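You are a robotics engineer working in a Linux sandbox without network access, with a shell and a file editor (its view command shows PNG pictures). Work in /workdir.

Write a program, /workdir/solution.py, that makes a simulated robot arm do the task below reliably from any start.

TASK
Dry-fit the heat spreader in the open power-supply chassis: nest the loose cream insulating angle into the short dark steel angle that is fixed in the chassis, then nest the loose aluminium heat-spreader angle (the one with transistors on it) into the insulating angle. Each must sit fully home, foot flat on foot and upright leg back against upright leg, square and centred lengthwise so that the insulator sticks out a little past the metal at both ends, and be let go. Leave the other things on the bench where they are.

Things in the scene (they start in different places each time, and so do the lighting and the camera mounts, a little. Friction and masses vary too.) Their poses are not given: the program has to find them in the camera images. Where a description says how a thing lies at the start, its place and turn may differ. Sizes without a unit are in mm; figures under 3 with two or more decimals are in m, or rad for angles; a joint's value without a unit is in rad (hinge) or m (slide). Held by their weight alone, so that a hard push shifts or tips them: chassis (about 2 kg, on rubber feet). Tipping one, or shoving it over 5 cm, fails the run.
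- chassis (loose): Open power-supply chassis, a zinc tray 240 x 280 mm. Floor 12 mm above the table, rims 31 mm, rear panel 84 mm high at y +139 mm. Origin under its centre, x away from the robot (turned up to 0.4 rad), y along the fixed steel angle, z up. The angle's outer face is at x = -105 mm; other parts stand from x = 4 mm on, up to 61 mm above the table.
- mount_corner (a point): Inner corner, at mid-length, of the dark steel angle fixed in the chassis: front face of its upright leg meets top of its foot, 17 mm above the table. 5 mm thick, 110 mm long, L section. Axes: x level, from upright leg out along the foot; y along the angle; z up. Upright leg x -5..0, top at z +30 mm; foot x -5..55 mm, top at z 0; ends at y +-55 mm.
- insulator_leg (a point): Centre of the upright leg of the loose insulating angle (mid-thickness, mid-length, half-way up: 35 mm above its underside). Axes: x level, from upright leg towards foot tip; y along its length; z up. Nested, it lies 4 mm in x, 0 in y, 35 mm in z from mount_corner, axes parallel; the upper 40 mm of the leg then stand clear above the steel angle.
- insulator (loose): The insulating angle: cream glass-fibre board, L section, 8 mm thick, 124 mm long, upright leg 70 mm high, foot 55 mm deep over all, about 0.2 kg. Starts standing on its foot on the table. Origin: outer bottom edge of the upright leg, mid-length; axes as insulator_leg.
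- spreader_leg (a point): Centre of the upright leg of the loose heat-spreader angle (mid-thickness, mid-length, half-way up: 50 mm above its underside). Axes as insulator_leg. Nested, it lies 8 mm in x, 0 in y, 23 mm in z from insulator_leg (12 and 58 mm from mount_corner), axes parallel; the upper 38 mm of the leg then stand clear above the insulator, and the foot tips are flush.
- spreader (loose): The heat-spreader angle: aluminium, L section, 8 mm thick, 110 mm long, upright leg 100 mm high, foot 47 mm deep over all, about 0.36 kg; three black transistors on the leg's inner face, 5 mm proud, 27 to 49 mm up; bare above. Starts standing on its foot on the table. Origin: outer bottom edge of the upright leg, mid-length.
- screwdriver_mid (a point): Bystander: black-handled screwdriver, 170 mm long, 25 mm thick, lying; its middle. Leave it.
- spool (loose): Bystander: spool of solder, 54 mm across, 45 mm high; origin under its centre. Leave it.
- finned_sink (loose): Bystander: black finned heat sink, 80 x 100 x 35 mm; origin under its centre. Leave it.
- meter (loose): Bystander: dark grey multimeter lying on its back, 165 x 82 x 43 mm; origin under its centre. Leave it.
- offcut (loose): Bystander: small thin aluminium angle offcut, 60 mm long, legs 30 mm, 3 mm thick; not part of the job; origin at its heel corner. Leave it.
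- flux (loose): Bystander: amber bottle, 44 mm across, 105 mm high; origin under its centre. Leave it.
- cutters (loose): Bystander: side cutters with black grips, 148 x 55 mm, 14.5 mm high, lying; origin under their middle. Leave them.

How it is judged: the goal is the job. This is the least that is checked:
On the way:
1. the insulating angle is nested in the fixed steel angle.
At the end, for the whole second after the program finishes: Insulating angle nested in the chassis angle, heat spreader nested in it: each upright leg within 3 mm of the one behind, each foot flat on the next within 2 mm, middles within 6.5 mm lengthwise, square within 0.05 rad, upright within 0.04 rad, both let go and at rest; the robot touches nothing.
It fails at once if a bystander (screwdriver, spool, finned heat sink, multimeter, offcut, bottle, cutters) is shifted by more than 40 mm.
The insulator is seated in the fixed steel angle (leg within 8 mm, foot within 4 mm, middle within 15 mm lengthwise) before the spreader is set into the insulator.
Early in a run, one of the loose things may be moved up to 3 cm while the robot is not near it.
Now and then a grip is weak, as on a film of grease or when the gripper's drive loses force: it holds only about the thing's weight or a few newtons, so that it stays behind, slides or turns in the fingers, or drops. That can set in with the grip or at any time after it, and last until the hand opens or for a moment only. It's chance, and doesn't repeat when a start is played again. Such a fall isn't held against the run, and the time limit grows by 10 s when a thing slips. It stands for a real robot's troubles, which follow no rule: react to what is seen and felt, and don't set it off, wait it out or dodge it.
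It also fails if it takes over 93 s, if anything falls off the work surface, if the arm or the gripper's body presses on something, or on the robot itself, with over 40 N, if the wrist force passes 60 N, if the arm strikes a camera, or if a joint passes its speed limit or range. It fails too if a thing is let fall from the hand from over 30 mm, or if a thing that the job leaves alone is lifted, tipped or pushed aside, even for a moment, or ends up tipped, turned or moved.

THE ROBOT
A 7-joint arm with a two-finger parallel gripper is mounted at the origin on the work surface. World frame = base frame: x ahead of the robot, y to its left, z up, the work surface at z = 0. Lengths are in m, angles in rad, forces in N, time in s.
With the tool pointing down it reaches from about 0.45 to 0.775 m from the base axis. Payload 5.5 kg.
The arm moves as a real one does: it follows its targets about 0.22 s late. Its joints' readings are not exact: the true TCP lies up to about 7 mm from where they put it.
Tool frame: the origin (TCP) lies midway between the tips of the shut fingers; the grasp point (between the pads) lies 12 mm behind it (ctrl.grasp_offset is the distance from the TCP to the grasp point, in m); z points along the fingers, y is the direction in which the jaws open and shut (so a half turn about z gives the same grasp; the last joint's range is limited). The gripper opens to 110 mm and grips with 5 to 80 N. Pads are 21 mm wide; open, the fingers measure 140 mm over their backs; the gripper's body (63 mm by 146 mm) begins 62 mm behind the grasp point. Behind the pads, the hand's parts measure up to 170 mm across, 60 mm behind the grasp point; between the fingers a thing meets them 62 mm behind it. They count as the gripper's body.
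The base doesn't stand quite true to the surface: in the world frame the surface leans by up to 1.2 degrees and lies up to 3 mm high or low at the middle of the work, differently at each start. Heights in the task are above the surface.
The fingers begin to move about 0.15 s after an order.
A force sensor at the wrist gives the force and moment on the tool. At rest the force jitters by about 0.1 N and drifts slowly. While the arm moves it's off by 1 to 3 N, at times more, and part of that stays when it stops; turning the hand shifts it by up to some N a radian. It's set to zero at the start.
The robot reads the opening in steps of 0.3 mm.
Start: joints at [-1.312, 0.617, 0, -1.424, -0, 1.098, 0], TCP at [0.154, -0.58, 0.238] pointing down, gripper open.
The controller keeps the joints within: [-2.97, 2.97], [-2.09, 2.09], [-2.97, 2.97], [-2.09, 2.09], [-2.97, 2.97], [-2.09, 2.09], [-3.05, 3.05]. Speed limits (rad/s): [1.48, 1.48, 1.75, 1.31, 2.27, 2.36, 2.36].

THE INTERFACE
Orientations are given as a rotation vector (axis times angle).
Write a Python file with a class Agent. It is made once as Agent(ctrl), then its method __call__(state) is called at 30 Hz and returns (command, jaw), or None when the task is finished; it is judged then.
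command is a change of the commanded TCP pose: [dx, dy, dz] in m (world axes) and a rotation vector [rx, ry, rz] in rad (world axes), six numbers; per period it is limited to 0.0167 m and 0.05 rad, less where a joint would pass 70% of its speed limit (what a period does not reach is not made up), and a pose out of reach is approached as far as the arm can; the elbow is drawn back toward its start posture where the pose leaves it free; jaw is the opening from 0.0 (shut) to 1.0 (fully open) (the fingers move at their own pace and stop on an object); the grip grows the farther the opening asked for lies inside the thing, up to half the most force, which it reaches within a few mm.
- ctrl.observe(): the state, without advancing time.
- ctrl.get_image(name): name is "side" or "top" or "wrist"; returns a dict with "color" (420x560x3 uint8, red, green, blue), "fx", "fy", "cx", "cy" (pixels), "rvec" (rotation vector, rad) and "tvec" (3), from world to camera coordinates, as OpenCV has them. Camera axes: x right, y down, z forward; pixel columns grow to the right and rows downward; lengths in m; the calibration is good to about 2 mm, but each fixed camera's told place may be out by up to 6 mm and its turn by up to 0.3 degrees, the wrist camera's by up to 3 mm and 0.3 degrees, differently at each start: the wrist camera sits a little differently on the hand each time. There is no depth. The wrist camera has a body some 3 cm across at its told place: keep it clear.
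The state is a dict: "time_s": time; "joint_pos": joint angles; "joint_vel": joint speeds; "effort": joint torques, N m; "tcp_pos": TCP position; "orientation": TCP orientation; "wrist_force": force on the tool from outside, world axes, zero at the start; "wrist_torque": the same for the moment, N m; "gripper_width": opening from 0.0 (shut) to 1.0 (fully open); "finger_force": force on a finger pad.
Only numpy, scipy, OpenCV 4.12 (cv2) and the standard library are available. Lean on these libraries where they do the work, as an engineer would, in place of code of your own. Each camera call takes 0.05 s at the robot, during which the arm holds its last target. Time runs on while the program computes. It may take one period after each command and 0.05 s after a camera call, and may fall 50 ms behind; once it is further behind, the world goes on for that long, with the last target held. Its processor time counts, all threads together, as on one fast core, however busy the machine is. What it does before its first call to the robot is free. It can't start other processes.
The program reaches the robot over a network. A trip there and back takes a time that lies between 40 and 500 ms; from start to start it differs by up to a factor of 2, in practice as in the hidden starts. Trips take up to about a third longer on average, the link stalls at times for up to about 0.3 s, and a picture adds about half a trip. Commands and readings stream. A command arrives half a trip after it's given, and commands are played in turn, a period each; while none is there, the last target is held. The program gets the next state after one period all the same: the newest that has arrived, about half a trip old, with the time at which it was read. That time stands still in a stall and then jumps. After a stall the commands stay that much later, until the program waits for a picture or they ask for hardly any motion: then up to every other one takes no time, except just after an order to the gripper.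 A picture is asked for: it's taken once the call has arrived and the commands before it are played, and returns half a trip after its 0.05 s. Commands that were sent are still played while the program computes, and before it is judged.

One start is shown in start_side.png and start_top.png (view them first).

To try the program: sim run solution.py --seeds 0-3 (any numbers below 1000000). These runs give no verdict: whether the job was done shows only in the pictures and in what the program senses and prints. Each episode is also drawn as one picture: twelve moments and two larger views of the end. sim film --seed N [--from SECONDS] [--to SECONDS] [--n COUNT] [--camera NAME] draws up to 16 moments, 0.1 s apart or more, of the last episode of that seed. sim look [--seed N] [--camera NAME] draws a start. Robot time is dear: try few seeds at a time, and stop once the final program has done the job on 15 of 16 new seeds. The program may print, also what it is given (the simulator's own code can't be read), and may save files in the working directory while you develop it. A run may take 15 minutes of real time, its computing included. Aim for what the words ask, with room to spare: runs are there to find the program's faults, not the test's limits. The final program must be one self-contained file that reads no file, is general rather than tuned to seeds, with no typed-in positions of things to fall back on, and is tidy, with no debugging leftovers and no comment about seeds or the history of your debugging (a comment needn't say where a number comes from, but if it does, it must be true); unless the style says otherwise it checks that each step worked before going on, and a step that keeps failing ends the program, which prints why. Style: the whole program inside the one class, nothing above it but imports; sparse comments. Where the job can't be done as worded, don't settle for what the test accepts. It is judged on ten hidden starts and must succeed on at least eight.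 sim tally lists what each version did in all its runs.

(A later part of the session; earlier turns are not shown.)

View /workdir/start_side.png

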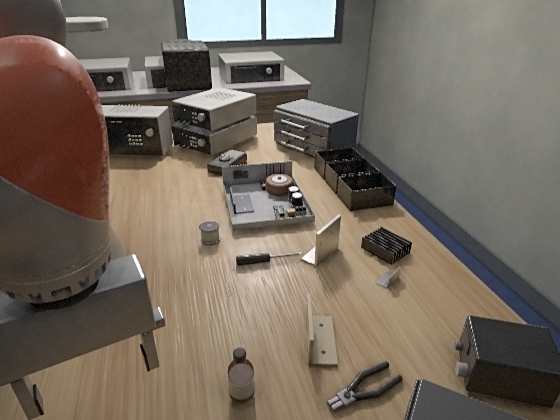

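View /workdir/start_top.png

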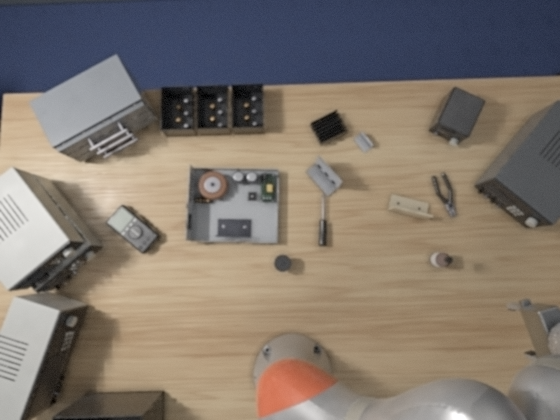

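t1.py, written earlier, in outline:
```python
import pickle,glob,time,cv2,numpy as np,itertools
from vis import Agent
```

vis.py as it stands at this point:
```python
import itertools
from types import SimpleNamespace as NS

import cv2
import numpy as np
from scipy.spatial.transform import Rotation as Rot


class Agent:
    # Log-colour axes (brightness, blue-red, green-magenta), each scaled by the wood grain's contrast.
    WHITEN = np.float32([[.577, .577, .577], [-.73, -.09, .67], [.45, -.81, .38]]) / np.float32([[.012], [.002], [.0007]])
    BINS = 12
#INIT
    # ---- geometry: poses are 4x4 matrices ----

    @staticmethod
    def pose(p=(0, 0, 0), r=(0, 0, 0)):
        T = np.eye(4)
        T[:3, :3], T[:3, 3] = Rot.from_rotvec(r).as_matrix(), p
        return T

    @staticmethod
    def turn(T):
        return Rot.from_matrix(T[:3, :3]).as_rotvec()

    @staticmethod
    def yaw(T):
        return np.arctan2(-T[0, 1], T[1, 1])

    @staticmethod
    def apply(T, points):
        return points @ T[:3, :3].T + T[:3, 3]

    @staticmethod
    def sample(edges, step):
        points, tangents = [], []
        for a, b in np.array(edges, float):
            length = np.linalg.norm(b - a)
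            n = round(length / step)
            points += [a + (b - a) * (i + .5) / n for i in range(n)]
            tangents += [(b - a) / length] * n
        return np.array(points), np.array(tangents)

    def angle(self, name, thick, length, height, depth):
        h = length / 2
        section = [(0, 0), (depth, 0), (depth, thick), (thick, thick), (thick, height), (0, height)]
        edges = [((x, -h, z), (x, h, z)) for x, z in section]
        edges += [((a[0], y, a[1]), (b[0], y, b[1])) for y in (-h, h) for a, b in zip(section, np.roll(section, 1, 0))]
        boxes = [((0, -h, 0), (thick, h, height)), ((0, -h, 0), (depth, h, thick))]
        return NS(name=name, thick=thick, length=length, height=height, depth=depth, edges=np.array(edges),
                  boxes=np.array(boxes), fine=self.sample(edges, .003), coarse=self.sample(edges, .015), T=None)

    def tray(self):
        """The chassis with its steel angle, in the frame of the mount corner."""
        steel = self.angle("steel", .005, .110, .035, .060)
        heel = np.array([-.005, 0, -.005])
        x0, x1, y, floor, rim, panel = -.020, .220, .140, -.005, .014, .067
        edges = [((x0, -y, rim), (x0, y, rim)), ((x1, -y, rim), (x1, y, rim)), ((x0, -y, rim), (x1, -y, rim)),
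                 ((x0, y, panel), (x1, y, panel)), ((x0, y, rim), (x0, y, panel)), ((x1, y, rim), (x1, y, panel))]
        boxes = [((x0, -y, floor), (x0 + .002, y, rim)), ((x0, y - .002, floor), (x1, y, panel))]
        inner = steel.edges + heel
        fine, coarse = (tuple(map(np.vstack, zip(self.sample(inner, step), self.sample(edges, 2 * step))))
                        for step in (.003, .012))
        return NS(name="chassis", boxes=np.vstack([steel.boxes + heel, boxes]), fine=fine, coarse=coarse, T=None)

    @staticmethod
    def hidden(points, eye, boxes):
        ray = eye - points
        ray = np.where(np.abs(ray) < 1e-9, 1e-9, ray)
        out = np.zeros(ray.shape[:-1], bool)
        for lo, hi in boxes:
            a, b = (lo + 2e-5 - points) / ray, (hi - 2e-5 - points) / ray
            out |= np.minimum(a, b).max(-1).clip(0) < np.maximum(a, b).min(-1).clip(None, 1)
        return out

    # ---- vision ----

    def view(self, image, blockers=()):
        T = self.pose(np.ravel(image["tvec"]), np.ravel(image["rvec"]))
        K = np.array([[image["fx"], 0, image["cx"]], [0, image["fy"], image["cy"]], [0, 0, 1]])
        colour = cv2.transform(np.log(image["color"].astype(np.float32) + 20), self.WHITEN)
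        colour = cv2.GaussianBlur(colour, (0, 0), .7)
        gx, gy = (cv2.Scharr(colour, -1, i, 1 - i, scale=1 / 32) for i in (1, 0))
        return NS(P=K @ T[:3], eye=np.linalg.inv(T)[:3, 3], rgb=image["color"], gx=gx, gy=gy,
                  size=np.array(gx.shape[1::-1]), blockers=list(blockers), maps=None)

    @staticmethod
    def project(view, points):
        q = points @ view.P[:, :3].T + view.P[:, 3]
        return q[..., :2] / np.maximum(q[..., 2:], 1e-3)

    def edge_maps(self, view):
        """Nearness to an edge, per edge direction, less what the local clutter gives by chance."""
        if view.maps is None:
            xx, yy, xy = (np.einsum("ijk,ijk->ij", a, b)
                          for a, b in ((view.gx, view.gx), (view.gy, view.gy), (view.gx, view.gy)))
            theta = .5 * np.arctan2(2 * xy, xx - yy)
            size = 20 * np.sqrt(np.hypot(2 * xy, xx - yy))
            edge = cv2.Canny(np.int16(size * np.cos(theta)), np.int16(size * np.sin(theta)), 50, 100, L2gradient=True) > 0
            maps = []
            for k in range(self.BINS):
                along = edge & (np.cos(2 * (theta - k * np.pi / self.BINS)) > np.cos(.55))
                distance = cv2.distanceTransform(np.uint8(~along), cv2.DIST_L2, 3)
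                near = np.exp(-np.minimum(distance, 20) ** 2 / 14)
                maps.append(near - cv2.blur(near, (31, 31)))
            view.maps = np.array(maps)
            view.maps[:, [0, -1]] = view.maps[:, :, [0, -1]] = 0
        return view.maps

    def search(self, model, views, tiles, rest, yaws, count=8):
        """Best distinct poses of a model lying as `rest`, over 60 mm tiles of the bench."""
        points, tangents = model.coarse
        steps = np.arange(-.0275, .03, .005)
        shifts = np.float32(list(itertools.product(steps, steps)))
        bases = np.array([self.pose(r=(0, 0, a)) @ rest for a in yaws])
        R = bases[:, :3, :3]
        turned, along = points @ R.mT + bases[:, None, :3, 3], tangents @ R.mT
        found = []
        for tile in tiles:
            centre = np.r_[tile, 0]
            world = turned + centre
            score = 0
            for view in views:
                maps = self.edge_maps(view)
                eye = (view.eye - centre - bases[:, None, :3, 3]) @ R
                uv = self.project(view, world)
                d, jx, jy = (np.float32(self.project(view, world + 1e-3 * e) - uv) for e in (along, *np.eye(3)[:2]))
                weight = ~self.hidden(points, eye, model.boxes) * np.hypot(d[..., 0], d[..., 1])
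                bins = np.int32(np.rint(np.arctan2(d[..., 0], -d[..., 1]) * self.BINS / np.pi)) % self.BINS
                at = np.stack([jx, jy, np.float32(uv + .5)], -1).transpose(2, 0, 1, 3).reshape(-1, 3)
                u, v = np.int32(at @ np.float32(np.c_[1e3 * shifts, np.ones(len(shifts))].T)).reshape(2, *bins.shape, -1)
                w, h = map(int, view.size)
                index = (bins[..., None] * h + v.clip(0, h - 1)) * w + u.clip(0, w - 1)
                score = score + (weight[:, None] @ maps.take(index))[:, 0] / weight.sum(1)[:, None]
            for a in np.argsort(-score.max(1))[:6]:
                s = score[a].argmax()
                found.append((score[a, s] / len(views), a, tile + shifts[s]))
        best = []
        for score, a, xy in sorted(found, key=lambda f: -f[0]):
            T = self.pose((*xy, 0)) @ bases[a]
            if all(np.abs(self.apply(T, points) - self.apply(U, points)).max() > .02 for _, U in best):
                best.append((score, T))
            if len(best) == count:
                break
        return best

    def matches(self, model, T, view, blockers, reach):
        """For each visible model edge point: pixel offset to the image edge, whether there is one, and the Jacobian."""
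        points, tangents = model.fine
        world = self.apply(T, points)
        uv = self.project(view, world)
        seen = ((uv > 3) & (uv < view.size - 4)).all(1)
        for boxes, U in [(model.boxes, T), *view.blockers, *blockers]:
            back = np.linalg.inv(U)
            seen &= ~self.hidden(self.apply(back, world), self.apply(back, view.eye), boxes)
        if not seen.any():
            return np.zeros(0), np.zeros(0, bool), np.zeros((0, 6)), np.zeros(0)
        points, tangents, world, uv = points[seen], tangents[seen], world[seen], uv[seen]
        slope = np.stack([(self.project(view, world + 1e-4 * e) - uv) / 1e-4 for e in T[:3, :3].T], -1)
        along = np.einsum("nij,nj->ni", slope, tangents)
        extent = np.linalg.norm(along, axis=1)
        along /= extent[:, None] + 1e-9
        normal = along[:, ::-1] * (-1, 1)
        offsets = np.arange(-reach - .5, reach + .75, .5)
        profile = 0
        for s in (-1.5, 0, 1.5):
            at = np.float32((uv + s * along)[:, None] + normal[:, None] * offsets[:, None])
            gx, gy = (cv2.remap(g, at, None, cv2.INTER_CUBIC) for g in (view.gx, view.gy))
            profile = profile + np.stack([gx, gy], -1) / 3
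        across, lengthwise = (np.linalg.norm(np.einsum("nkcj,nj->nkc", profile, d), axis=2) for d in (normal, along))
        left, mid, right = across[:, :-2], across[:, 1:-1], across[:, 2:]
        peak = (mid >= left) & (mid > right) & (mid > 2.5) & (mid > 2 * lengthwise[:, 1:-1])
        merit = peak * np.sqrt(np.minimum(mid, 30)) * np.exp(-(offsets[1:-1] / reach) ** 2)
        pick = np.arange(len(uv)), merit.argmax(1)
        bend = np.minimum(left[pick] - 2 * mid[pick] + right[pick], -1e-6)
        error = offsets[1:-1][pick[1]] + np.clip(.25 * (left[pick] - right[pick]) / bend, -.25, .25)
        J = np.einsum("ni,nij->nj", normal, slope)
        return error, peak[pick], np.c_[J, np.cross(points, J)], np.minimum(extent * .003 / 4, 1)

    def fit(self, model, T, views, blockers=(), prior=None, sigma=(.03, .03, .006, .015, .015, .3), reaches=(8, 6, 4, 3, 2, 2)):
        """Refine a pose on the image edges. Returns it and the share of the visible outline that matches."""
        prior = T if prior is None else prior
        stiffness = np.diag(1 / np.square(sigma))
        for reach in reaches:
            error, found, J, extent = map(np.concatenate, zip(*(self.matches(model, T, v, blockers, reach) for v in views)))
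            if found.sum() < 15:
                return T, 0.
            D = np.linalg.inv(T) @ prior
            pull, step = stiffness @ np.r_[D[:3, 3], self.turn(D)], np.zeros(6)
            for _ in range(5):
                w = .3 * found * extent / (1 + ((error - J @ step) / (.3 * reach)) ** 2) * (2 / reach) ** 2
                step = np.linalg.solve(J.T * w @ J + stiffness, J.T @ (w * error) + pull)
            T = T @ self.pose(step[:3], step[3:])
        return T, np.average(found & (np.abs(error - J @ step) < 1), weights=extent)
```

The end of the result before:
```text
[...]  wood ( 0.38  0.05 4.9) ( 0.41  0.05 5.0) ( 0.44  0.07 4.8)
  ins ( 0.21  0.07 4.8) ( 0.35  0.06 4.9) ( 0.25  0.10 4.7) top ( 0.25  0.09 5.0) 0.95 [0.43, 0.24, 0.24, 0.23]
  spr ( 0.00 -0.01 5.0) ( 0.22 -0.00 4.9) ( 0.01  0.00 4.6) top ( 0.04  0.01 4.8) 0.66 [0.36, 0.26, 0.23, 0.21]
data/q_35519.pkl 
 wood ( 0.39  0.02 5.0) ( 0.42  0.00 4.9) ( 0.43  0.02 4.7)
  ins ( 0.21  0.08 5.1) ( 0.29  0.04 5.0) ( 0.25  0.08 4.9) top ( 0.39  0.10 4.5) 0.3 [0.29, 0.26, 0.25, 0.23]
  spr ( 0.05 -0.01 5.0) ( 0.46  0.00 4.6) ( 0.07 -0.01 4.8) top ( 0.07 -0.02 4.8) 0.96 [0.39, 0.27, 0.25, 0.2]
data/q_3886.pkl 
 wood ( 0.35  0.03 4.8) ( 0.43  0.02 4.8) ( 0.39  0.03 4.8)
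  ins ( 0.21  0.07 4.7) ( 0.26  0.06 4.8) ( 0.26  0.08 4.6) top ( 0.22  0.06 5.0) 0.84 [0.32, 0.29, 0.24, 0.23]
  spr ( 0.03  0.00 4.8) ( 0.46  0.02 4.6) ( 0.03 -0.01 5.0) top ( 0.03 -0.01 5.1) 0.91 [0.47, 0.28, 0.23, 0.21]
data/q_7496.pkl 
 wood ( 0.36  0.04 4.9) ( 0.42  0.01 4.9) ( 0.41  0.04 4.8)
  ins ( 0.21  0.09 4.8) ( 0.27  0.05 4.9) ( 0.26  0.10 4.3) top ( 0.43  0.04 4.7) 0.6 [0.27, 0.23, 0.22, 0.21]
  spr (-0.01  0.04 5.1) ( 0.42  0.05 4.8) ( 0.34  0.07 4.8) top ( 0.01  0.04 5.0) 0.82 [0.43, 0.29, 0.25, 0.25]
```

```bash
cd /workdir; cat > t3.py <<'E'
from t1 import *
G=pickle.load(open('data/G.pk','rb'))
def rect(v,T,z,x0,x1,y0,y1,k=5):
    X,Y=np.meshgrid(np.arange(x0,x1,1/k),np.arange(y0,y1,1/k),indexing='ij')
    uv=np.float32(A.project(v,A.apply(T,np.dstack([X,Y,0*X+z])/1000)))
    I=cv2.remap(v.rgb[...,::-1].copy(),uv,None,cv2.INTER_CUBIC)
    I[::10*k,::3]=(0,255,0); I[::3,::10*k]=(0,255,0); return I
rows=[]
for f,p,a in(('q_26835',(.4447,.2038,.0174),.07),('q_35519',(.4418,.1889,.0182),.21)):
    ims,_=pickle.load(open(f'data/{f}.pkl','rb')); v=A.view(ims[3][1])
    T,q=A.fit(ch,A.pose(p,(0,0,a)),[v]); print(q)
    rows.append(np.hstack([rect(v,T,0,-30,70,-80,80),rect(v,T,14,-30,70,-150,10)]))
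r=[]
for f in('q_26835','q_3232'):
    ims,_=pickle.load(open(f'data/{f}.pkl','rb')); v=A.view(ims[2][1]); r.append(rect(v,G[f'data/{f}.pkl','ins'],8,-10,70,-80,80))
cv2.imwrite('m.png',np.vstack(rows+[np.hstack(r)]))
E
python3 t3.py
```

View /workdir/m.png

```text
0.7219759533275338
0.7505979963471948
```

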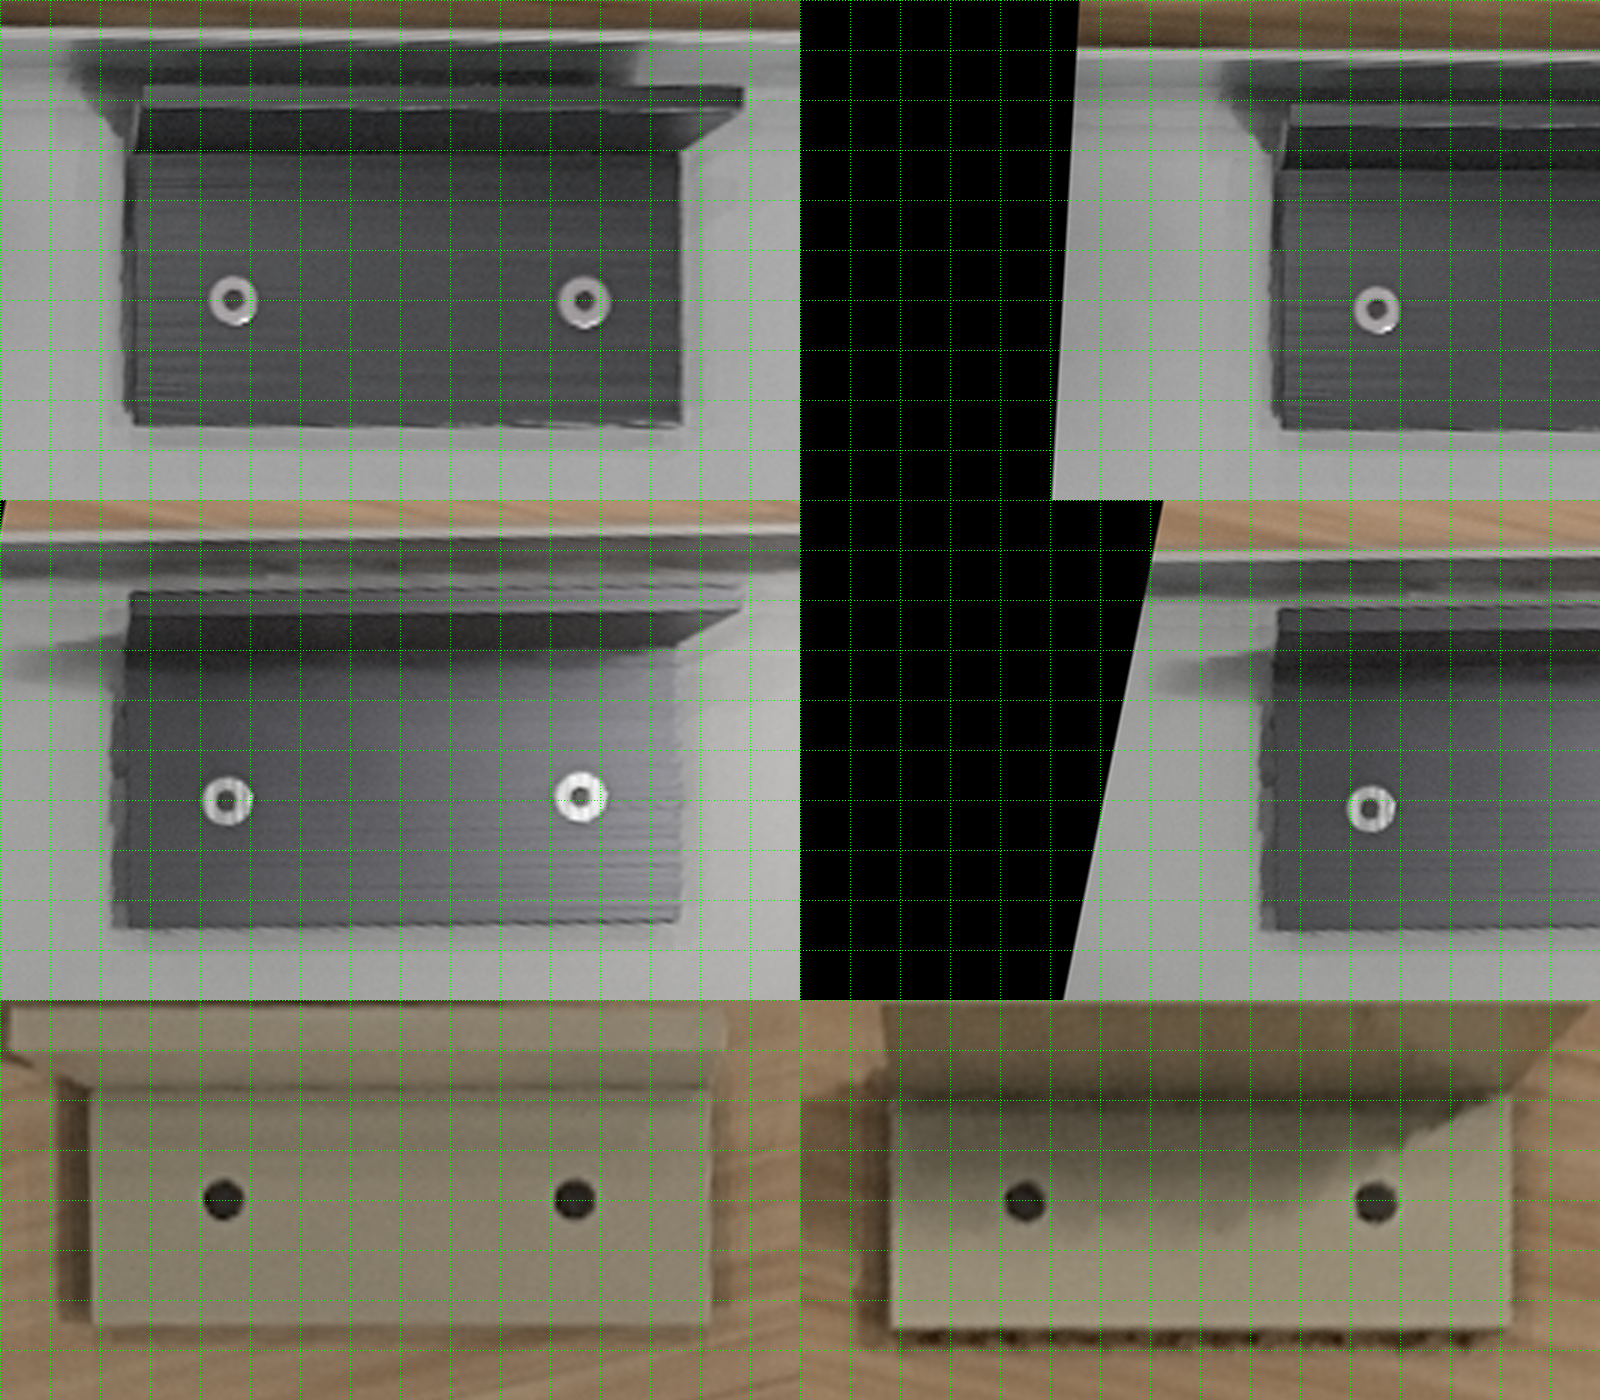

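```bash
cd /workdir; cat > solution.py <<'E'
import itertools
from collections import deque
from types import SimpleNamespace as NS

import cv2
import numpy as np
from scipy.spatial.transform import Rotation as Rot


class Agent:
    """Finds the angles by fitting edge models to the pictures and seats them by touch. Poses are 4x4 matrices."""

    # Log-colour axes (brightness, blue-red, magenta-green), each scaled by the wood grain's contrast.
    WHITEN = np.float32([[.577, .577, .577], [-.73, -.09, .67], [.45, -.81, .38]]) / np.float32([[.012], [.002], [.0007]])
    CREAM, GREY = .22, .02  # log(red / blue) of upward faces
    BINS = 12
    RATE = 30
    STROKE = .110
    AJAR = .036
    CLEAR = .125  # above everything that stands between the angles and the chassis
    TRIES = 4

    class Setback(Exception):
        pass

    def __init__(self, ctrl):
        cv2.setNumThreads(1)
        self.chassis = self.tray()
        self.insulator = self.angle("insulator", .008, .124, .070, .055, self.CREAM, holes=.004)
        self.spreader = self.angle("spreader", .008, .110, .100, .047, self.GREY)
        self.insulator.base, self.insulator.seat, self.insulator.bite = self.chassis, self.pose(), .031
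        self.spreader.base, self.spreader.seat, self.spreader.bite = self.insulator, self.pose((.008, 0, .008)), .029
        self.ctrl = ctrl
        self.state = ctrl.observe()
        self.target = self.hand()
        self.opening = self.STROKE
        self.held = None
        self.sight_error = 0.
        self.forces = deque(maxlen=6)
        self.steps = self.job()

    def __call__(self, state):
        self.state = state
        self.forces.append(state["wrist_force"])
        return next(self.steps, None)

    # ---- geometry ----

    @staticmethod
    def pose(p=(0, 0, 0), r=(0, 0, 0)):
        T = np.eye(4)
        T[:3, :3], T[:3, 3] = Rot.from_rotvec(r).as_matrix(), p
        return T

    @staticmethod
    def turn(T):
        return Rot.from_matrix(T[:3, :3]).as_rotvec()

    @staticmethod
    def yaw(T):
        return np.arctan2(-T[0, 1], T[1, 1])

    @staticmethod
    def wrap(a):
        return (a + np.pi) % (2 * np.pi) - np.pi

    @staticmethod
    def apply(T, points):
        return points @ T[:3, :3].T + T[:3, 3]

    def offset(self, A, B):
        D = np.linalg.inv(A) @ B
        return np.r_[D[:3, 3], self.turn(D)]

    def level(self, T, z):
        return self.pose((*T[:2, 3], z), (0, 0, self.yaw(T)))

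    @staticmethod
    def sample(edges, step):
        rows = []
        for a, b in np.array(edges, float):
            length = np.linalg.norm(b - a)
            n = round(length / step)
            rows += [(a + (b - a) * (i + .5) / n, (b - a) / length) for i in range(n)]
        return rows

    @staticmethod
    def screw_holes(radius, z):
        return [((.030 + radius * np.cos(a), y + radius * np.sin(a), z), (-np.sin(a), np.cos(a), 0))
                for y in (-.035, .035) for a in np.linspace(0, 2 * np.pi, 24, endpoint=False)]

    def angle(self, name, thick, length, height, depth, tint, holes=0):
        h = length / 2
        section = [(0, 0), (depth, 0), (depth, thick), (thick, thick), (thick, height), (0, height)]
        edges = [((x, -h, z), (x, h, z)) for x, z in section]
        edges += [((a[0], y, a[1]), (b[0], y, b[1])) for y in (-h, h) for a, b in zip(section, np.roll(section, 1, 0))]
        boxes = [((0, -h, 0), (thick, h, height)), ((0, -h, 0), (depth, h, thick))]
        faces = [(x, y, z) for x, z in ((thick / 2, height), (.4 * depth, thick), (.8 * depth, thick))
                 for y in np.linspace(-.8 * h, .8 * h, 5)]
        fine = self.sample(edges, .003) + (self.screw_holes(holes, thick) if holes else [])
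        return NS(name=name, thick=thick, length=length, height=height, depth=depth, tint=tint, edges=np.array(edges),
                  boxes=np.array(boxes), faces=np.array(faces), fine=np.array(fine),
                  coarse=np.array(self.sample(edges, .02)), T=None)

    def tray(self):
        """The chassis with its steel angle, in the frame of the mount corner."""
        steel = self.angle("steel", .005, .110, .035, .060, self.GREY)
        heel = np.array([-.005, 0, -.005])
        edges = steel.edges[steel.edges[..., 2].max(1) > 0] + heel
        floor, rim, panel = -.005, .014, .067
        outer, inner = ([((a, -y, rim), (a, y, rim)), ((b, -y, rim), (b, y, rim)), ((a, -y, rim), (b, -y, rim)),
                         ((a, y, panel), (b, y, panel))] for a, b, y in ((-.020, .220, .140), (-.018, .218, .138)))
        outer += [((x, .139, rim), (x, .139, panel)) for x in (-.020, .220)]
        walls = [((-.020, -.140, floor), (-.018, .140, rim)), ((-.020, .138, floor), (.220, .140, panel))]
        fine = (self.sample(edges, .003) + self.sample(outer, .005) + self.sample(inner, .01)
                + self.screw_holes(.005, 0) + self.screw_holes(.002, 0))
        faces = list(itertools.product((0, .04, .08), (-.1, 0, .1), [floor]))
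        return NS(name="chassis", tint=self.GREY, boxes=np.vstack([steel.boxes + heel, walls]), faces=np.array(faces),
                  fine=np.array(fine), coarse=np.array(self.sample(edges, .02) + self.sample(outer, .03)), T=None)

    @staticmethod
    def hidden(points, eye, boxes):
        ray = np.moveaxis(eye - points, -1, 0) + 1e-12
        out = False
        for lo, hi in boxes:
            near, far = 0, 1
            for k in range(3):
                a, b = (lo[k] + 2e-5 - points[..., k]) / ray[k], (hi[k] - 2e-5 - points[..., k]) / ray[k]
                near, far = np.maximum(near, np.minimum(a, b)), np.minimum(far, np.maximum(a, b))
            out = out | (near < far)
        return out

    # ---- vision ----

    def view(self, image, blockers=(), blur=2.6):
        T = self.pose(np.ravel(image["tvec"]), np.ravel(image["rvec"]))
        K = np.array([[image["fx"], 0, image["cx"]], [0, image["fy"], image["cy"]], [0, 0, 1]])
        rgb = image["color"].astype(np.float32)
        colour = cv2.GaussianBlur(cv2.transform(np.log(rgb + 20), self.WHITEN), (0, 0), .7)
        gx, gy = (cv2.Scharr(colour, -1, i, 1 - i, scale=1 / 32) for i in (1, 0))
        warmth = np.where(rgb[..., 1] > 50, np.log((rgb[..., 0] + 2) / (rgb[..., 2] + 2)), np.float32(1))
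        return NS(P=K @ T[:3], eye=np.linalg.inv(T)[:3, 3], warmth=warmth, gx=gx, gy=gy, blur=blur,
                  size=np.array(gx.shape[1::-1]), blockers=list(blockers), maps=None)

    def wrist_view(self):
        yield from self.settle(.001)
        image = self.ctrl.get_image("wrist")
        self.state = self.ctrl.observe()
        w = self.width() / 2
        gripper = [((-.013, w - .001, -.08), (.013, w + .02, .002)), ((-.013, -w - .02, -.08), (.013, .001 - w, .002)),
                   ((-.032, -.085, -.1), (.032, .085, -.074))]
        return self.view(image, [(gripper, self.hand())], blur=4)

    @staticmethod
    def project(view, points):
        q = points @ view.P[:, :3].T + view.P[:, 3]
        return q[..., :2] / np.maximum(q[..., 2:], 1e-3)

    def covered(self, view, world, blockers):
        out = np.zeros(world.shape[:-1], bool)
        for boxes, T in [*view.blockers, *blockers]:
            back = np.linalg.inv(T)
            out |= self.hidden(self.apply(back, world), self.apply(back, view.eye), boxes)
        return out

    def edge_maps(self, view):
        """Nearness to an edge, per edge direction, less what the local clutter gives by chance."""
        if view.maps is None:
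            xx, yy, xy = (cv2.transform(a * b, np.ones((1, 3)))
                          for a, b in ((view.gx, view.gx), (view.gy, view.gy), (view.gx, view.gy)))
            power, double = cv2.cartToPolar(xx - yy, 2 * xy)
            dx, dy = cv2.polarToCart(20 * np.sqrt(power), double / 2)
            edge = cv2.Canny(np.int16(dx), np.int16(dy), 50, 100, L2gradient=True) > 0
            maps = []
            for k in range(self.BINS):
                along = edge & (np.cos(double - 2 * np.pi * k / self.BINS) > .85)
                distance = cv2.distanceTransform(np.uint8(~along), cv2.DIST_L2, 3)
                near = np.exp(-.5 * np.minimum(distance / view.blur, 6) ** 2)
                maps.append(near - cv2.blur(near, (round(12 * view.blur),) * 2))
            view.maps = np.array(maps)
            view.maps[:, [0, -1]] = view.maps[:, :, [0, -1]] = 0
        return view.maps

    def pixels(self, view, world, shifts):
        """Flat image index of every point under every shift."""
        q = np.float32(world @ view.P[:, :3].T + view.P[:, 3])
        s = np.float32(shifts @ view.P[:, :3].T)
        u, v, depth = (q[..., k, None] + s[:, k] for k in range(3))
        w, h = map(int, view.size)
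        return np.int32((v / depth + .5).clip(0, h - 1)) * w + np.int32((u / depth + .5).clip(0, w - 1))

    @staticmethod
    def tinted(view, model):
        return 1 / (1 + np.square(np.square((view.warmth - model.tint) / .07)))

    def search(self, model, views, batches, shifts, blockers=(), count=4):
        """The best distinct poses among batches of poses, each tried under all the shifts."""
        points, tangents = model.coarse[:, 0], model.coarse[:, 1]
        tints = [self.tinted(view, model) for view in views]
        found = []
        for poses in batches:
            R, p = poses[:, :3, :3], poses[:, None, :3, 3]
            world, score = points @ R.mT + p, 0
            for view, tint in zip(views, tints):
                d = self.project(view, world + 1e-3 * tangents @ R.mT) - self.project(view, world)
                weight = np.hypot(d[..., 0], d[..., 1]) * ~self.hidden(points, (view.eye - p) @ R, model.boxes)
                weight = np.float32(weight * ~self.covered(view, world, blockers) / weight.sum(1)[:, None])
                bins = np.int32(np.rint(np.arctan2(d[..., 0], -d[..., 1]) * self.BINS / np.pi)) % self.BINS
                near = self.edge_maps(view).take(bins[..., None] * tint.size + self.pixels(view, world, shifts))
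                score = score + np.einsum("ap,aps->as", weight, near)
                score = score + .3 * tint.take(self.pixels(view, model.faces @ R.mT + p, shifts)).mean(1)
            for a, s in zip(*np.unravel_index(np.argsort(-score, None)[:60], score.shape)):
                found.append((score[a, s] / len(views), poses[a], shifts[s]))
        best, apart = [], 1.5 * np.linalg.norm(shifts[1] - shifts[0])
        for score, T, shift in sorted(found, key=lambda f: -f[0]):
            T = self.pose(shift) @ T
            if all(np.abs(self.apply(T - U, points)).max() > apart for _, U in best):
                best.append((score, T))
            if len(best) == count:
                break
        return best

    @staticmethod
    def grid(half, step):
        line = np.arange(-half, half + step / 2, step)
        return np.array(list(itertools.product(line, line, [0])))

    def matches(self, model, T, view, blockers, reach):
        """Per visible model edge point: pixels to the image edge, whether there is one, Jacobian and weight."""
        world = self.apply(T, model.fine[:, 0])
        uv = self.project(view, world)
        seen = ((uv > 3) & (uv < view.size - 4)).all(1) & ~self.covered(view, world, [(model.boxes, T), *blockers])
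        if not seen.any():
            return np.zeros(0), np.zeros(0, bool), np.zeros((0, 6)), np.zeros(0)
        points, tangents, world, uv = model.fine[seen, 0], model.fine[seen, 1], world[seen], uv[seen]
        slope = np.stack([(self.project(view, world + 1e-4 * e) - uv) / 1e-4 for e in T[:3, :3].T], -1)
        along = np.einsum("nij,nj->ni", slope, tangents)
        extent = np.linalg.norm(along, axis=1)
        along /= extent[:, None] + 1e-9
        normal = along[:, ::-1] * (-1, 1)
        offsets = np.arange(-reach - .5, reach + .75, .5)
        lines = [np.float32((uv + s * along)[:, None] + normal[:, None] * offsets[:, None]) for s in (-1, 1)]
        gx, gy = (sum(cv2.remap(g, at, None, cv2.INTER_CUBIC) for at in lines) / 2 for g in (view.gx, view.gy))
        across, lengthwise = (np.linalg.norm(gx * d[:, :1, None] + gy * d[:, 1:, None], axis=2) for d in (normal, along))
        left, mid, right = across[:, :-2], across[:, 1:-1], across[:, 2:]
        peak = (mid >= left) & (mid > right) & (mid > 2.5) & (mid > 2 * lengthwise[:, 1:-1])
        merit = peak * np.sqrt(np.minimum(mid, 30)) * np.exp(-(offsets[1:-1] / reach) ** 2)
        pick = np.arange(len(uv)), merit.argmax(1)
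        bend = np.minimum(left[pick] - 2 * mid[pick] + right[pick], -1e-6)
        error = offsets[1:-1][pick[1]] + np.clip(.25 * (left[pick] - right[pick]) / bend, -.25, .25)
        J = np.einsum("ni,nij->nj", normal, slope)
        return error, peak[pick], np.c_[J, np.cross(points, J)], np.minimum(extent / 1300, 1)

    def fit(self, model, T, view, prior, sigma, blockers=(), reaches=(9, 6, 4, 3, 2, 2)):
        """Refines a pose on the image edges; also returns the share of the visible outline that matches."""
        stiffness = np.diag(1 / np.square(sigma))
        for reach in reaches:
            error, found, J, weight = self.matches(model, T, view, blockers, reach)
            if found.sum() < 30:
                return T, 0.
            pull, step = stiffness @ self.offset(T, prior), np.zeros(6)
            for _ in range(5):
                w = found * weight / (1 + ((error - J @ step) / (.35 * reach)) ** 2) * 1.2 / reach ** 2
                step = np.linalg.solve(J.T * w @ J + stiffness, J.T @ (w * error) + pull)
            T = T @ self.pose(step[:3], step[3:])
        return T, np.average(found & (np.abs(error - J @ step) < 1), weights=weight)

    def locate(self, model, view, span, swing, blockers=(), sigma=(.05, .05, .008, .015, .015, .5)):
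        """Finds a standing model in a wrist view, within `span` and `swing` of where it is believed to be."""
        poses = np.array([model.T @ self.pose(r=(0, 0, a)) for a in np.arange(-swing, swing + .01, .04)])
        starts = self.search(model, [view], [self.pose((0, 0, z)) @ poses for z in (-.004, .004)],
                             self.grid(span, .003), blockers)
        fits = [self.fit(model, T, view, model.T, sigma, blockers) for T in [model.T] + [T for _, T in starts]]
        return max(fits, key=lambda f: f[1])

    def survey(self, model, views, z, yaws):
        """Finds a standing model anywhere within reach, in the fixed cameras."""
        tint = cv2.blur(self.tinted(views[0], model), (3, 3))
        poses = np.array([self.pose((0, 0, z), (0, 0, a)) @ self.pose((-.025, 0, 0)) for a in yaws])
        tiles = np.array([t for t in self.grid(.84, .06) if .38 < np.hypot(t[0], t[1]) < .82 and t[0] > .25])
        tiles = tiles[tint.take(self.pixels(views[0], tiles, self.grid(.04, .004))).max(1) > .6]
        best = self.search(model, views, [self.pose(t) @ poses for t in tiles], self.grid(.027, .006), count=1)
        if not best or best[0][0] < .3:
            raise self.Setback(f"the {model.name} is not to be seen")
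        model.T = best[0][1]

    # ---- motion ----

    def hand(self):
        return self.pose(self.state["tcp_pos"], self.state["orientation"])

    def width(self):
        return self.state["gripper_width"] * self.STROKE

    def step(self, T):
        command = np.r_[T[:3, 3] - self.target[:3, 3], self.turn(T @ np.linalg.inv(self.target))]
        self.target = T
        yield command, self.opening / self.STROKE
        if self.held and self.width() < self.held.thick / 2:
            raise self.Setback(f"the {self.held.name} slipped out of the fingers")

    def wait(self, seconds, until=lambda: False):
        for _ in range(round(seconds * self.RATE)):
            if until():
                return True
            yield from self.step(self.target)
        return False

    def settle(self, tolerance):
        """Waits for the arm; if it stops short, makes up the rest once."""
        def there():
            return np.linalg.norm(self.offset(self.hand(), self.target) * (1, 1, 1, .15, .15, .15)) < tolerance

        if not (yield from self.wait(1.6, there)):
            goal, self.target = self.target, self.hand()
            yield from self.move(goal, .1)
            if not (yield from self.wait(1.4, there)):
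                self.target = self.hand()

    def twist(self, T):
        """About the angle of the last joint at a downward hand pose."""
        return self.wrap(np.arctan2(T[1, 3], T[0, 3]) - self.yaw(T))

    def move(self, goal, speed=.4):
        """Moves smoothly along an arc about the base, turning the hand the way that stays in its range."""
        def chart(T):
            lean = self.turn(self.pose(r=(0, 0, -self.yaw(T))) @ T @ down)
            return np.r_[np.hypot(*T[:2, 3]), np.arctan2(T[1, 3], T[0, 3]), T[2, 3], self.twist(T), lean]

        down = self.pose(r=(0, np.pi, 0))
        a, b = chart(self.target), chart(goal)
        distance = np.linalg.norm(goal[:3, 3] - self.target[:3, 3])
        radial = np.interp(max(a[0], b[0]), (.6, .78), (.22, .1))
        cruise = max(distance / speed, *np.abs(b - a) / (radial, .8, .3, 1.2, .6, .6, .6), abs(b[1] - a[1] - b[3] + a[3]) / 1.3)
        pace = np.convolve(np.ones(int(cruise * self.RATE) + 1), np.hanning(12 if distance > .02 else 6)[1:-1])
        for s in np.cumsum(pace) / pace.sum():
            r, bearing, z, twist, *lean = a + s * (b - a)
            yield from self.step(self.pose((r * np.cos(bearing), r * np.sin(bearing), z), (0, 0, bearing - twist))
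                                 @ self.pose(r=lean) @ down)

    def rise(self, z, speed=.25):
        if self.target[2, 3] < z:
            yield from self.move(self.pose((0, 0, z - self.target[2, 3])) @ self.target, speed)

    def feel(self, direction, travel, force, lead):
        """Advances until the wrist feels `force`; returns how far that was, or None. The target never leads the
        last reading by more than `lead`, which bounds the overshoot however slow the link is."""
        start, origin, rest = self.target, self.state["tcp_pos"], np.mean(self.forces, 0)
        sent = 0
        for _ in range(8 * self.RATE):
            gone = (self.state["tcp_pos"] - origin) @ direction
            if (rest - self.state["wrist_force"]) @ direction > force:
                yield from self.step(self.pose(gone * direction) @ start)
                return gone
            if gone > travel - lead / 4:
                break
            sent = max(sent, min(sent + lead / 10, gone + lead, travel))
            yield from self.step(self.pose(sent * direction) @ start)
        return None

    def release(self):
        self.held, self.opening = None, self.AJAR
        if not (yield from self.wait(2.5, lambda: self.width() > self.AJAR / 2)):
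            raise self.Setback("the fingers do not open")

    # ---- the job ----

    def grasp(self, part):
        """The hand's pose in the part's frame, with the camera towards the part's `side` end."""
        return (self.pose((part.thick / 2, 0, part.height - part.bite), (0, 0, part.side * np.pi / 2))
                @ self.pose(r=(0, np.pi, 0)))

    def choose_side(self, part):
        costs = {}
        for part.side in (-1, 1):
            now, pick, place = map(self.twist, (self.target, part.T @ self.grasp(part), self.chassis.T @ self.grasp(part)))
            costs[part.side] = max(abs(pick - now), 1) + max(abs(place - pick), 1) + 100 * max(abs(pick) - 2.5, 0)
        part.side = min(costs, key=costs.get)

    def find(self, part):
        self.choose_side(part)
        yield from self.rise(self.CLEAR + .03)
        self.opening = self.STROKE
        for _ in range(2):
            yield from self.move(self.level(part.T, .125) @ self.pose((.025, 0, 0)) @ self.grasp(part))
            T, match = self.locate(part, (yield from self.wrist_view()), .045, .32)
            shift = np.linalg.norm(T[:3, 3] - part.T[:3, 3])
            if match > .5:
                part.T = T
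            if match > .7 or match > .5 and shift < .01:
                return
        raise self.Setback(f"the {part.name} is not where it was seen")

    def pick(self, part):
        grasp = part.T @ self.grasp(part) @ self.pose((0, -self.sight_error, 0))
        self.opening = self.AJAR
        run = part.bite + .008
        yield from self.move(grasp @ self.pose((0, 0, -run - .04)), .25)
        yield from self.move(grasp @ self.pose((0, 0, -run)), .15)
        yield from self.settle(.002)
        if (yield from self.feel(grasp[:3, 2], run, 10, .025)) is not None:
            raise self.Setback(f"the fingers met something on the way down to the {part.name}")
        self.opening = 0
        yield from self.wait(2.5, lambda: self.width() < part.thick + .002)
        yield from self.wait(.2)
        if abs(self.width() - part.thick) > .003:
            raise self.Setback(f"the fingers missed the {part.name}")
        self.held = part
        part.grip = np.linalg.inv(self.grasp(part))
        yield from self.rise(self.CLEAR + part.height - part.bite)

    def sight(self, part):
        """Measures the held part and its seat in one picture, so that the camera's mounting error cancels."""
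        base = part.base
        yield from self.move(self.level(base.T, self.CLEAR) @ self.pose((.075, .02 * part.side, 0)) @ self.grasp(part))
        view = yield from self.wrist_view()
        expected = self.hand() @ part.grip
        shifts = self.grid(.004, .002) @ expected[:3, :3].T
        poses = np.array([expected @ self.pose((0, 0, z)) for z in np.arange(-.024, .007, .003)])
        sigma = (.003, .02, .02, .1, .005, .005)
        part.T, match = max((self.fit(part, T, view, expected, sigma) for _, T in self.search(part, [view], [poses], shifts)),
                            key=lambda f: f[1])
        if match < .4:
            raise self.Setback(f"the {part.name} cannot be made out in the fingers")
        part.grip = np.linalg.inv(self.hand()) @ part.T
        self.sight_error = (part.grip @ self.grasp(part))[1, 3]
        T, match = self.locate(base, view, *((.045, .2) if base is self.chassis else (.012, .04)), [(part.boxes, part.T)])
        if match < .45:
            raise self.Setback(f"the {base.name} cannot be made out")
        base.T = T

    def seat(self, part):
        home = part.base.T @ part.seat
        hand = np.linalg.inv(part.grip)
        out, up = home[:3, 0], home[:3, 2]
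        yield from self.move(home @ self.pose((.02, 0, .05)) @ hand, .2)
        yield from self.move(home @ self.pose((.005, 0, .005)) @ hand, .1)
        yield from self.settle(.0005)
        yield from self.wait(.2)
        if (yield from self.feel(-out, .012, 3, .0015)) is None:
            raise self.Setback(f"the {part.name} did not meet the leg behind it")
        yield from self.wait(.7)
        if (yield from self.feel(-up, .012, 4, .0015)) is None:
            raise self.Setback(f"the {part.name} did not meet the foot under it")
        yield from self.wait(.3)
        part.T = self.hand() @ part.grip
        yield from self.release()

    def inspect(self, part):
        base = part.base
        yield from self.rise(part.T[2, 3] + part.height + .015)
        self.opening = self.STROKE
        yield from self.move(self.level(part.T, .11) @ self.pose((.02, .02 * part.side, 0)) @ self.grasp(part))
        view = yield from self.wrist_view()
        sigma = (.005, .005, .002, .004, .004, .05)
        part.T, match = self.locate(part, view, .012, .08, [(base.boxes, base.T)])
        T, base_match = self.fit(base, base.T, view, base.T, sigma, [(part.boxes, part.T)], (5, 4, 3, 2, 2))
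        error = self.offset(T @ part.seat, part.T)
        print(f"{part.name}: {np.round(error[:3] * 1e3, 1)} mm, {np.round(error[3:], 3)} rad from home")

    def job(self):
        try:
            views = [self.view(self.ctrl.get_image(name)) for name in ("top", "side")]
            self.survey(self.chassis, views, .017, np.arange(-.45, .46, .05))
            for part in (self.insulator, self.spreader):
                self.survey(part, views, 0, np.linspace(-np.pi, np.pi, 48, endpoint=False))
            for part in (self.insulator, self.spreader):
                yield from self.find(part)
                yield from self.pick(part)
                yield from self.sight(part)
                yield from self.seat(part)
                yield from self.inspect(part)
        except self.Setback as reason:
            print(f"Stopping: {reason}.")
E
cat > wrap.py <<'E'


import pickle, time, inspect as _ins
Base = Agent
class Spy:
    def __init__(s, c): s.c=c; s.ims=[]
    def observe(s): return s.c.observe()
    def get_image(s,n):
        im=s.c.get_image(n); s.ims.append((n,im,s.c.observe())); return im
class Agent(Base):
    def __init__(s, ctrl):
        s.log=[]; s.fits=[]; s.tag=''; s.ev=[]
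        super().__init__(Spy(ctrl))
    def note(s,*a): s.ev.append('%5.1f '%s.state['time_s']+' '.join(map(str,a)))
    def dump(s):
        pickle.dump((s.ctrl.ims,s.log,s.fits,s.ev),open('data/run_%s.pkl'%SEED,'wb'))
    def __call__(s, st):
        try: r=super().__call__(st)
        except Exception: s.dump(); raise
        s.log.append((st,s.target.copy(),s.opening,s.tag))
        if r is None or len(s.log)%150==0 or np.linalg.norm(st['wrist_force'])>35: s.dump()
        return r
    def view(s,*a,**k):
        v=super().view(*a,**k); v.id=len(s.ctrl.ims)-1; return v
    def fit(s,m,T,v,prior,sigma,blockers=(),*a,**k):
        T,q=super().fit(m,T,v,prior,sigma,blockers,*a,**k); s.fits.append((v.id,m.name,T,q,v.blockers+list(blockers))); return T,q
    def survey(s,m,*a,**k):
        t=time.process_time(); r=super().survey(m,*a,**k); s.note('survey',m.name,round(time.process_time()-t,2),m.T[:3,3].round(3),round(s.yaw(m.T),2)); return r
def _w(n):
    f=getattr(Base,n)
    def g(s,*a,**k):
        old=s.tag; s.tag=n
        if n!='feel': s.note(n,getattr(a[0],'name','') if a else '')
        try: r=yield from f(s,*a,**k)
        except Base.Setback as e: s.note('SETBACK',n,e); raise
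        if n=='feel': s.note('  feel',a[0].round(1),r and round(r*1e3,1))
        if n=='sight': s.note('  grip',(s.offset(np.linalg.inv(s.grasp(a[0])),a[0].grip)*1e3).round(1),'side',a[0].side,'base',a[0].base.T[:3,3].round(4),a[0].base.T[:2,2].round(3))
        s.tag=old; return r
    setattr(Agent,n,g)
for _n,_f in list(vars(Base).items()):
    if _ins.isgeneratorfunction(_f) and _n not in('step','wait','settle','move','rise','job','wrist_view'): _w(_n)
E
cat > go.sh <<'E'
#!/bin/bash
# usage: go.sh seed...   runs solution.py with the logging wrapper
mkdir -p dev
for s in "$@"; do (cat solution.py; echo "SEED=$s"; cat wrap.py $EXTRA) > dev/d$s.py; sim run dev/d$s.py --seeds $s | grep -v '^1 run'; [ -n "$Q" ] || python3 -c "
import pickle;print('\n'.join(pickle.load(open('data/run_$s.pkl','rb'))[3]))"; done
E
chmod +x go.sh
cat > show.py <<'E'
import sys,pickle,cv2,numpy as np
from solution import Agent
class C:
    def observe(s): return dict(tcp_pos=np.zeros(3),orientation=np.zeros(3),wrist_force=np.zeros(3))
A=Agent(C())
def load(s): return pickle.load(open(f'data/run_{s}.pkl','rb'))
def draw(I,v,m,T,bl=()):
    w=A.apply(T,m.fine[:,0]); w=w[~A.covered(v,w,[(m.boxes,T)]+list(bl))]
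    for u in A.project(v,w):
        if np.abs(u).max()<2000: cv2.circle(I,tuple(int(x*16) for x in u),10,dict(chassis=(0,255,0),insulator=(0,0,255),spreader=(255,80,0))[m.name],-1,cv2.LINE_AA,4)
def sheet(out,n=3):
    while len(out)%n: out.append(out[0]*0)
    cv2.imwrite('m.png',np.vstack([np.hstack(out[i:i+n]) for i in range(0,len(out),n)]))
if __name__=='__main__':
  out=[]
  for s in sys.argv[1:]:
    ims,log,fits,ev=load(s)
    for i,(n,im,st) in enumerate(ims):
        if i<2: continue
        I=im['color'][...,::-1].copy(); v=A.view(im); txt='%s #%d %.1fs'%(s,i,st['time_s'])
        for name in('chassis','insulator','spreader'):
            f=[f for f in fits if f[0]==i and f[1]==name]
            if f: f=max(f,key=lambda f:f[3]); draw(I,v,getattr(A,name),f[2],f[4]); txt+=' %s %.2f'%(name[:3],f[3])
        cv2.putText(I,txt,(5,18),0,.55,(0,255,255),2); out.append(I)
  sheet(out)
E
./go.sh 1; python3 show.py 1
```

View /workdir/m.png

```text
seed 1: ran (44.77 s, 2.68 s of it while the program computed)
  peaks (forces smoothed over 0.04 s; joint_speed as a share of its limit): {'wrist_N': 19.72, 'joint_speed': 0.5}
  printed:
    insulator: [ 0.7 -0.5 -0.2] mm, [0.003 0.005 0.001] rad from home
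    spreader: [-0.5 -2.2  0.1] mm, [-0.006  0.006 -0.002] rad from home
seed 1 drawn, picture: /workdir/pics/film_11_1.png
  0.0 survey chassis 0.42 [0.394 0.168 0.017] 0.35
  0.0 survey insulator 1.09 [ 0.5   -0.291  0.   ] -0.0
  0.0 survey spreader 0.63 [ 0.415 -0.303  0.   ] -2.62
  0.0 find insulator
  5.1 pick insulator
  7.7   feel [-0.  0. -1.] None
  9.2 sight insulator
 11.8   grip [ 3.1 -0.8  1.1 -9.5 -2.6  0.7] side -1 base [0.3972 0.164  0.0216] [ 0.003 -0.001]
 11.8 seat insulator
 16.0   feel [-0.9 -0.4  0. ] 3.7
 18.6   feel [-0.  0. -1.] 4.7
 18.9 release 
 19.4 inspect insulator
 21.4 find spreader
 24.4 pick spreader
 27.0   feel [-0. -0. -1.] None
 28.5 sight spreader
 32.2   grip [-3.1  0.9 -2.9  5.4 -3.5  0.6] side 1 base [0.394  0.1557 0.0218] [0.009 0.006]
 32.2 seat spreader
 36.6   feel [-0.9 -0.4  0. ] 4.9
 40.5   feel [-0. -0. -1.] 8.5
 40.8 release 
 41.3 inspect spreader
```

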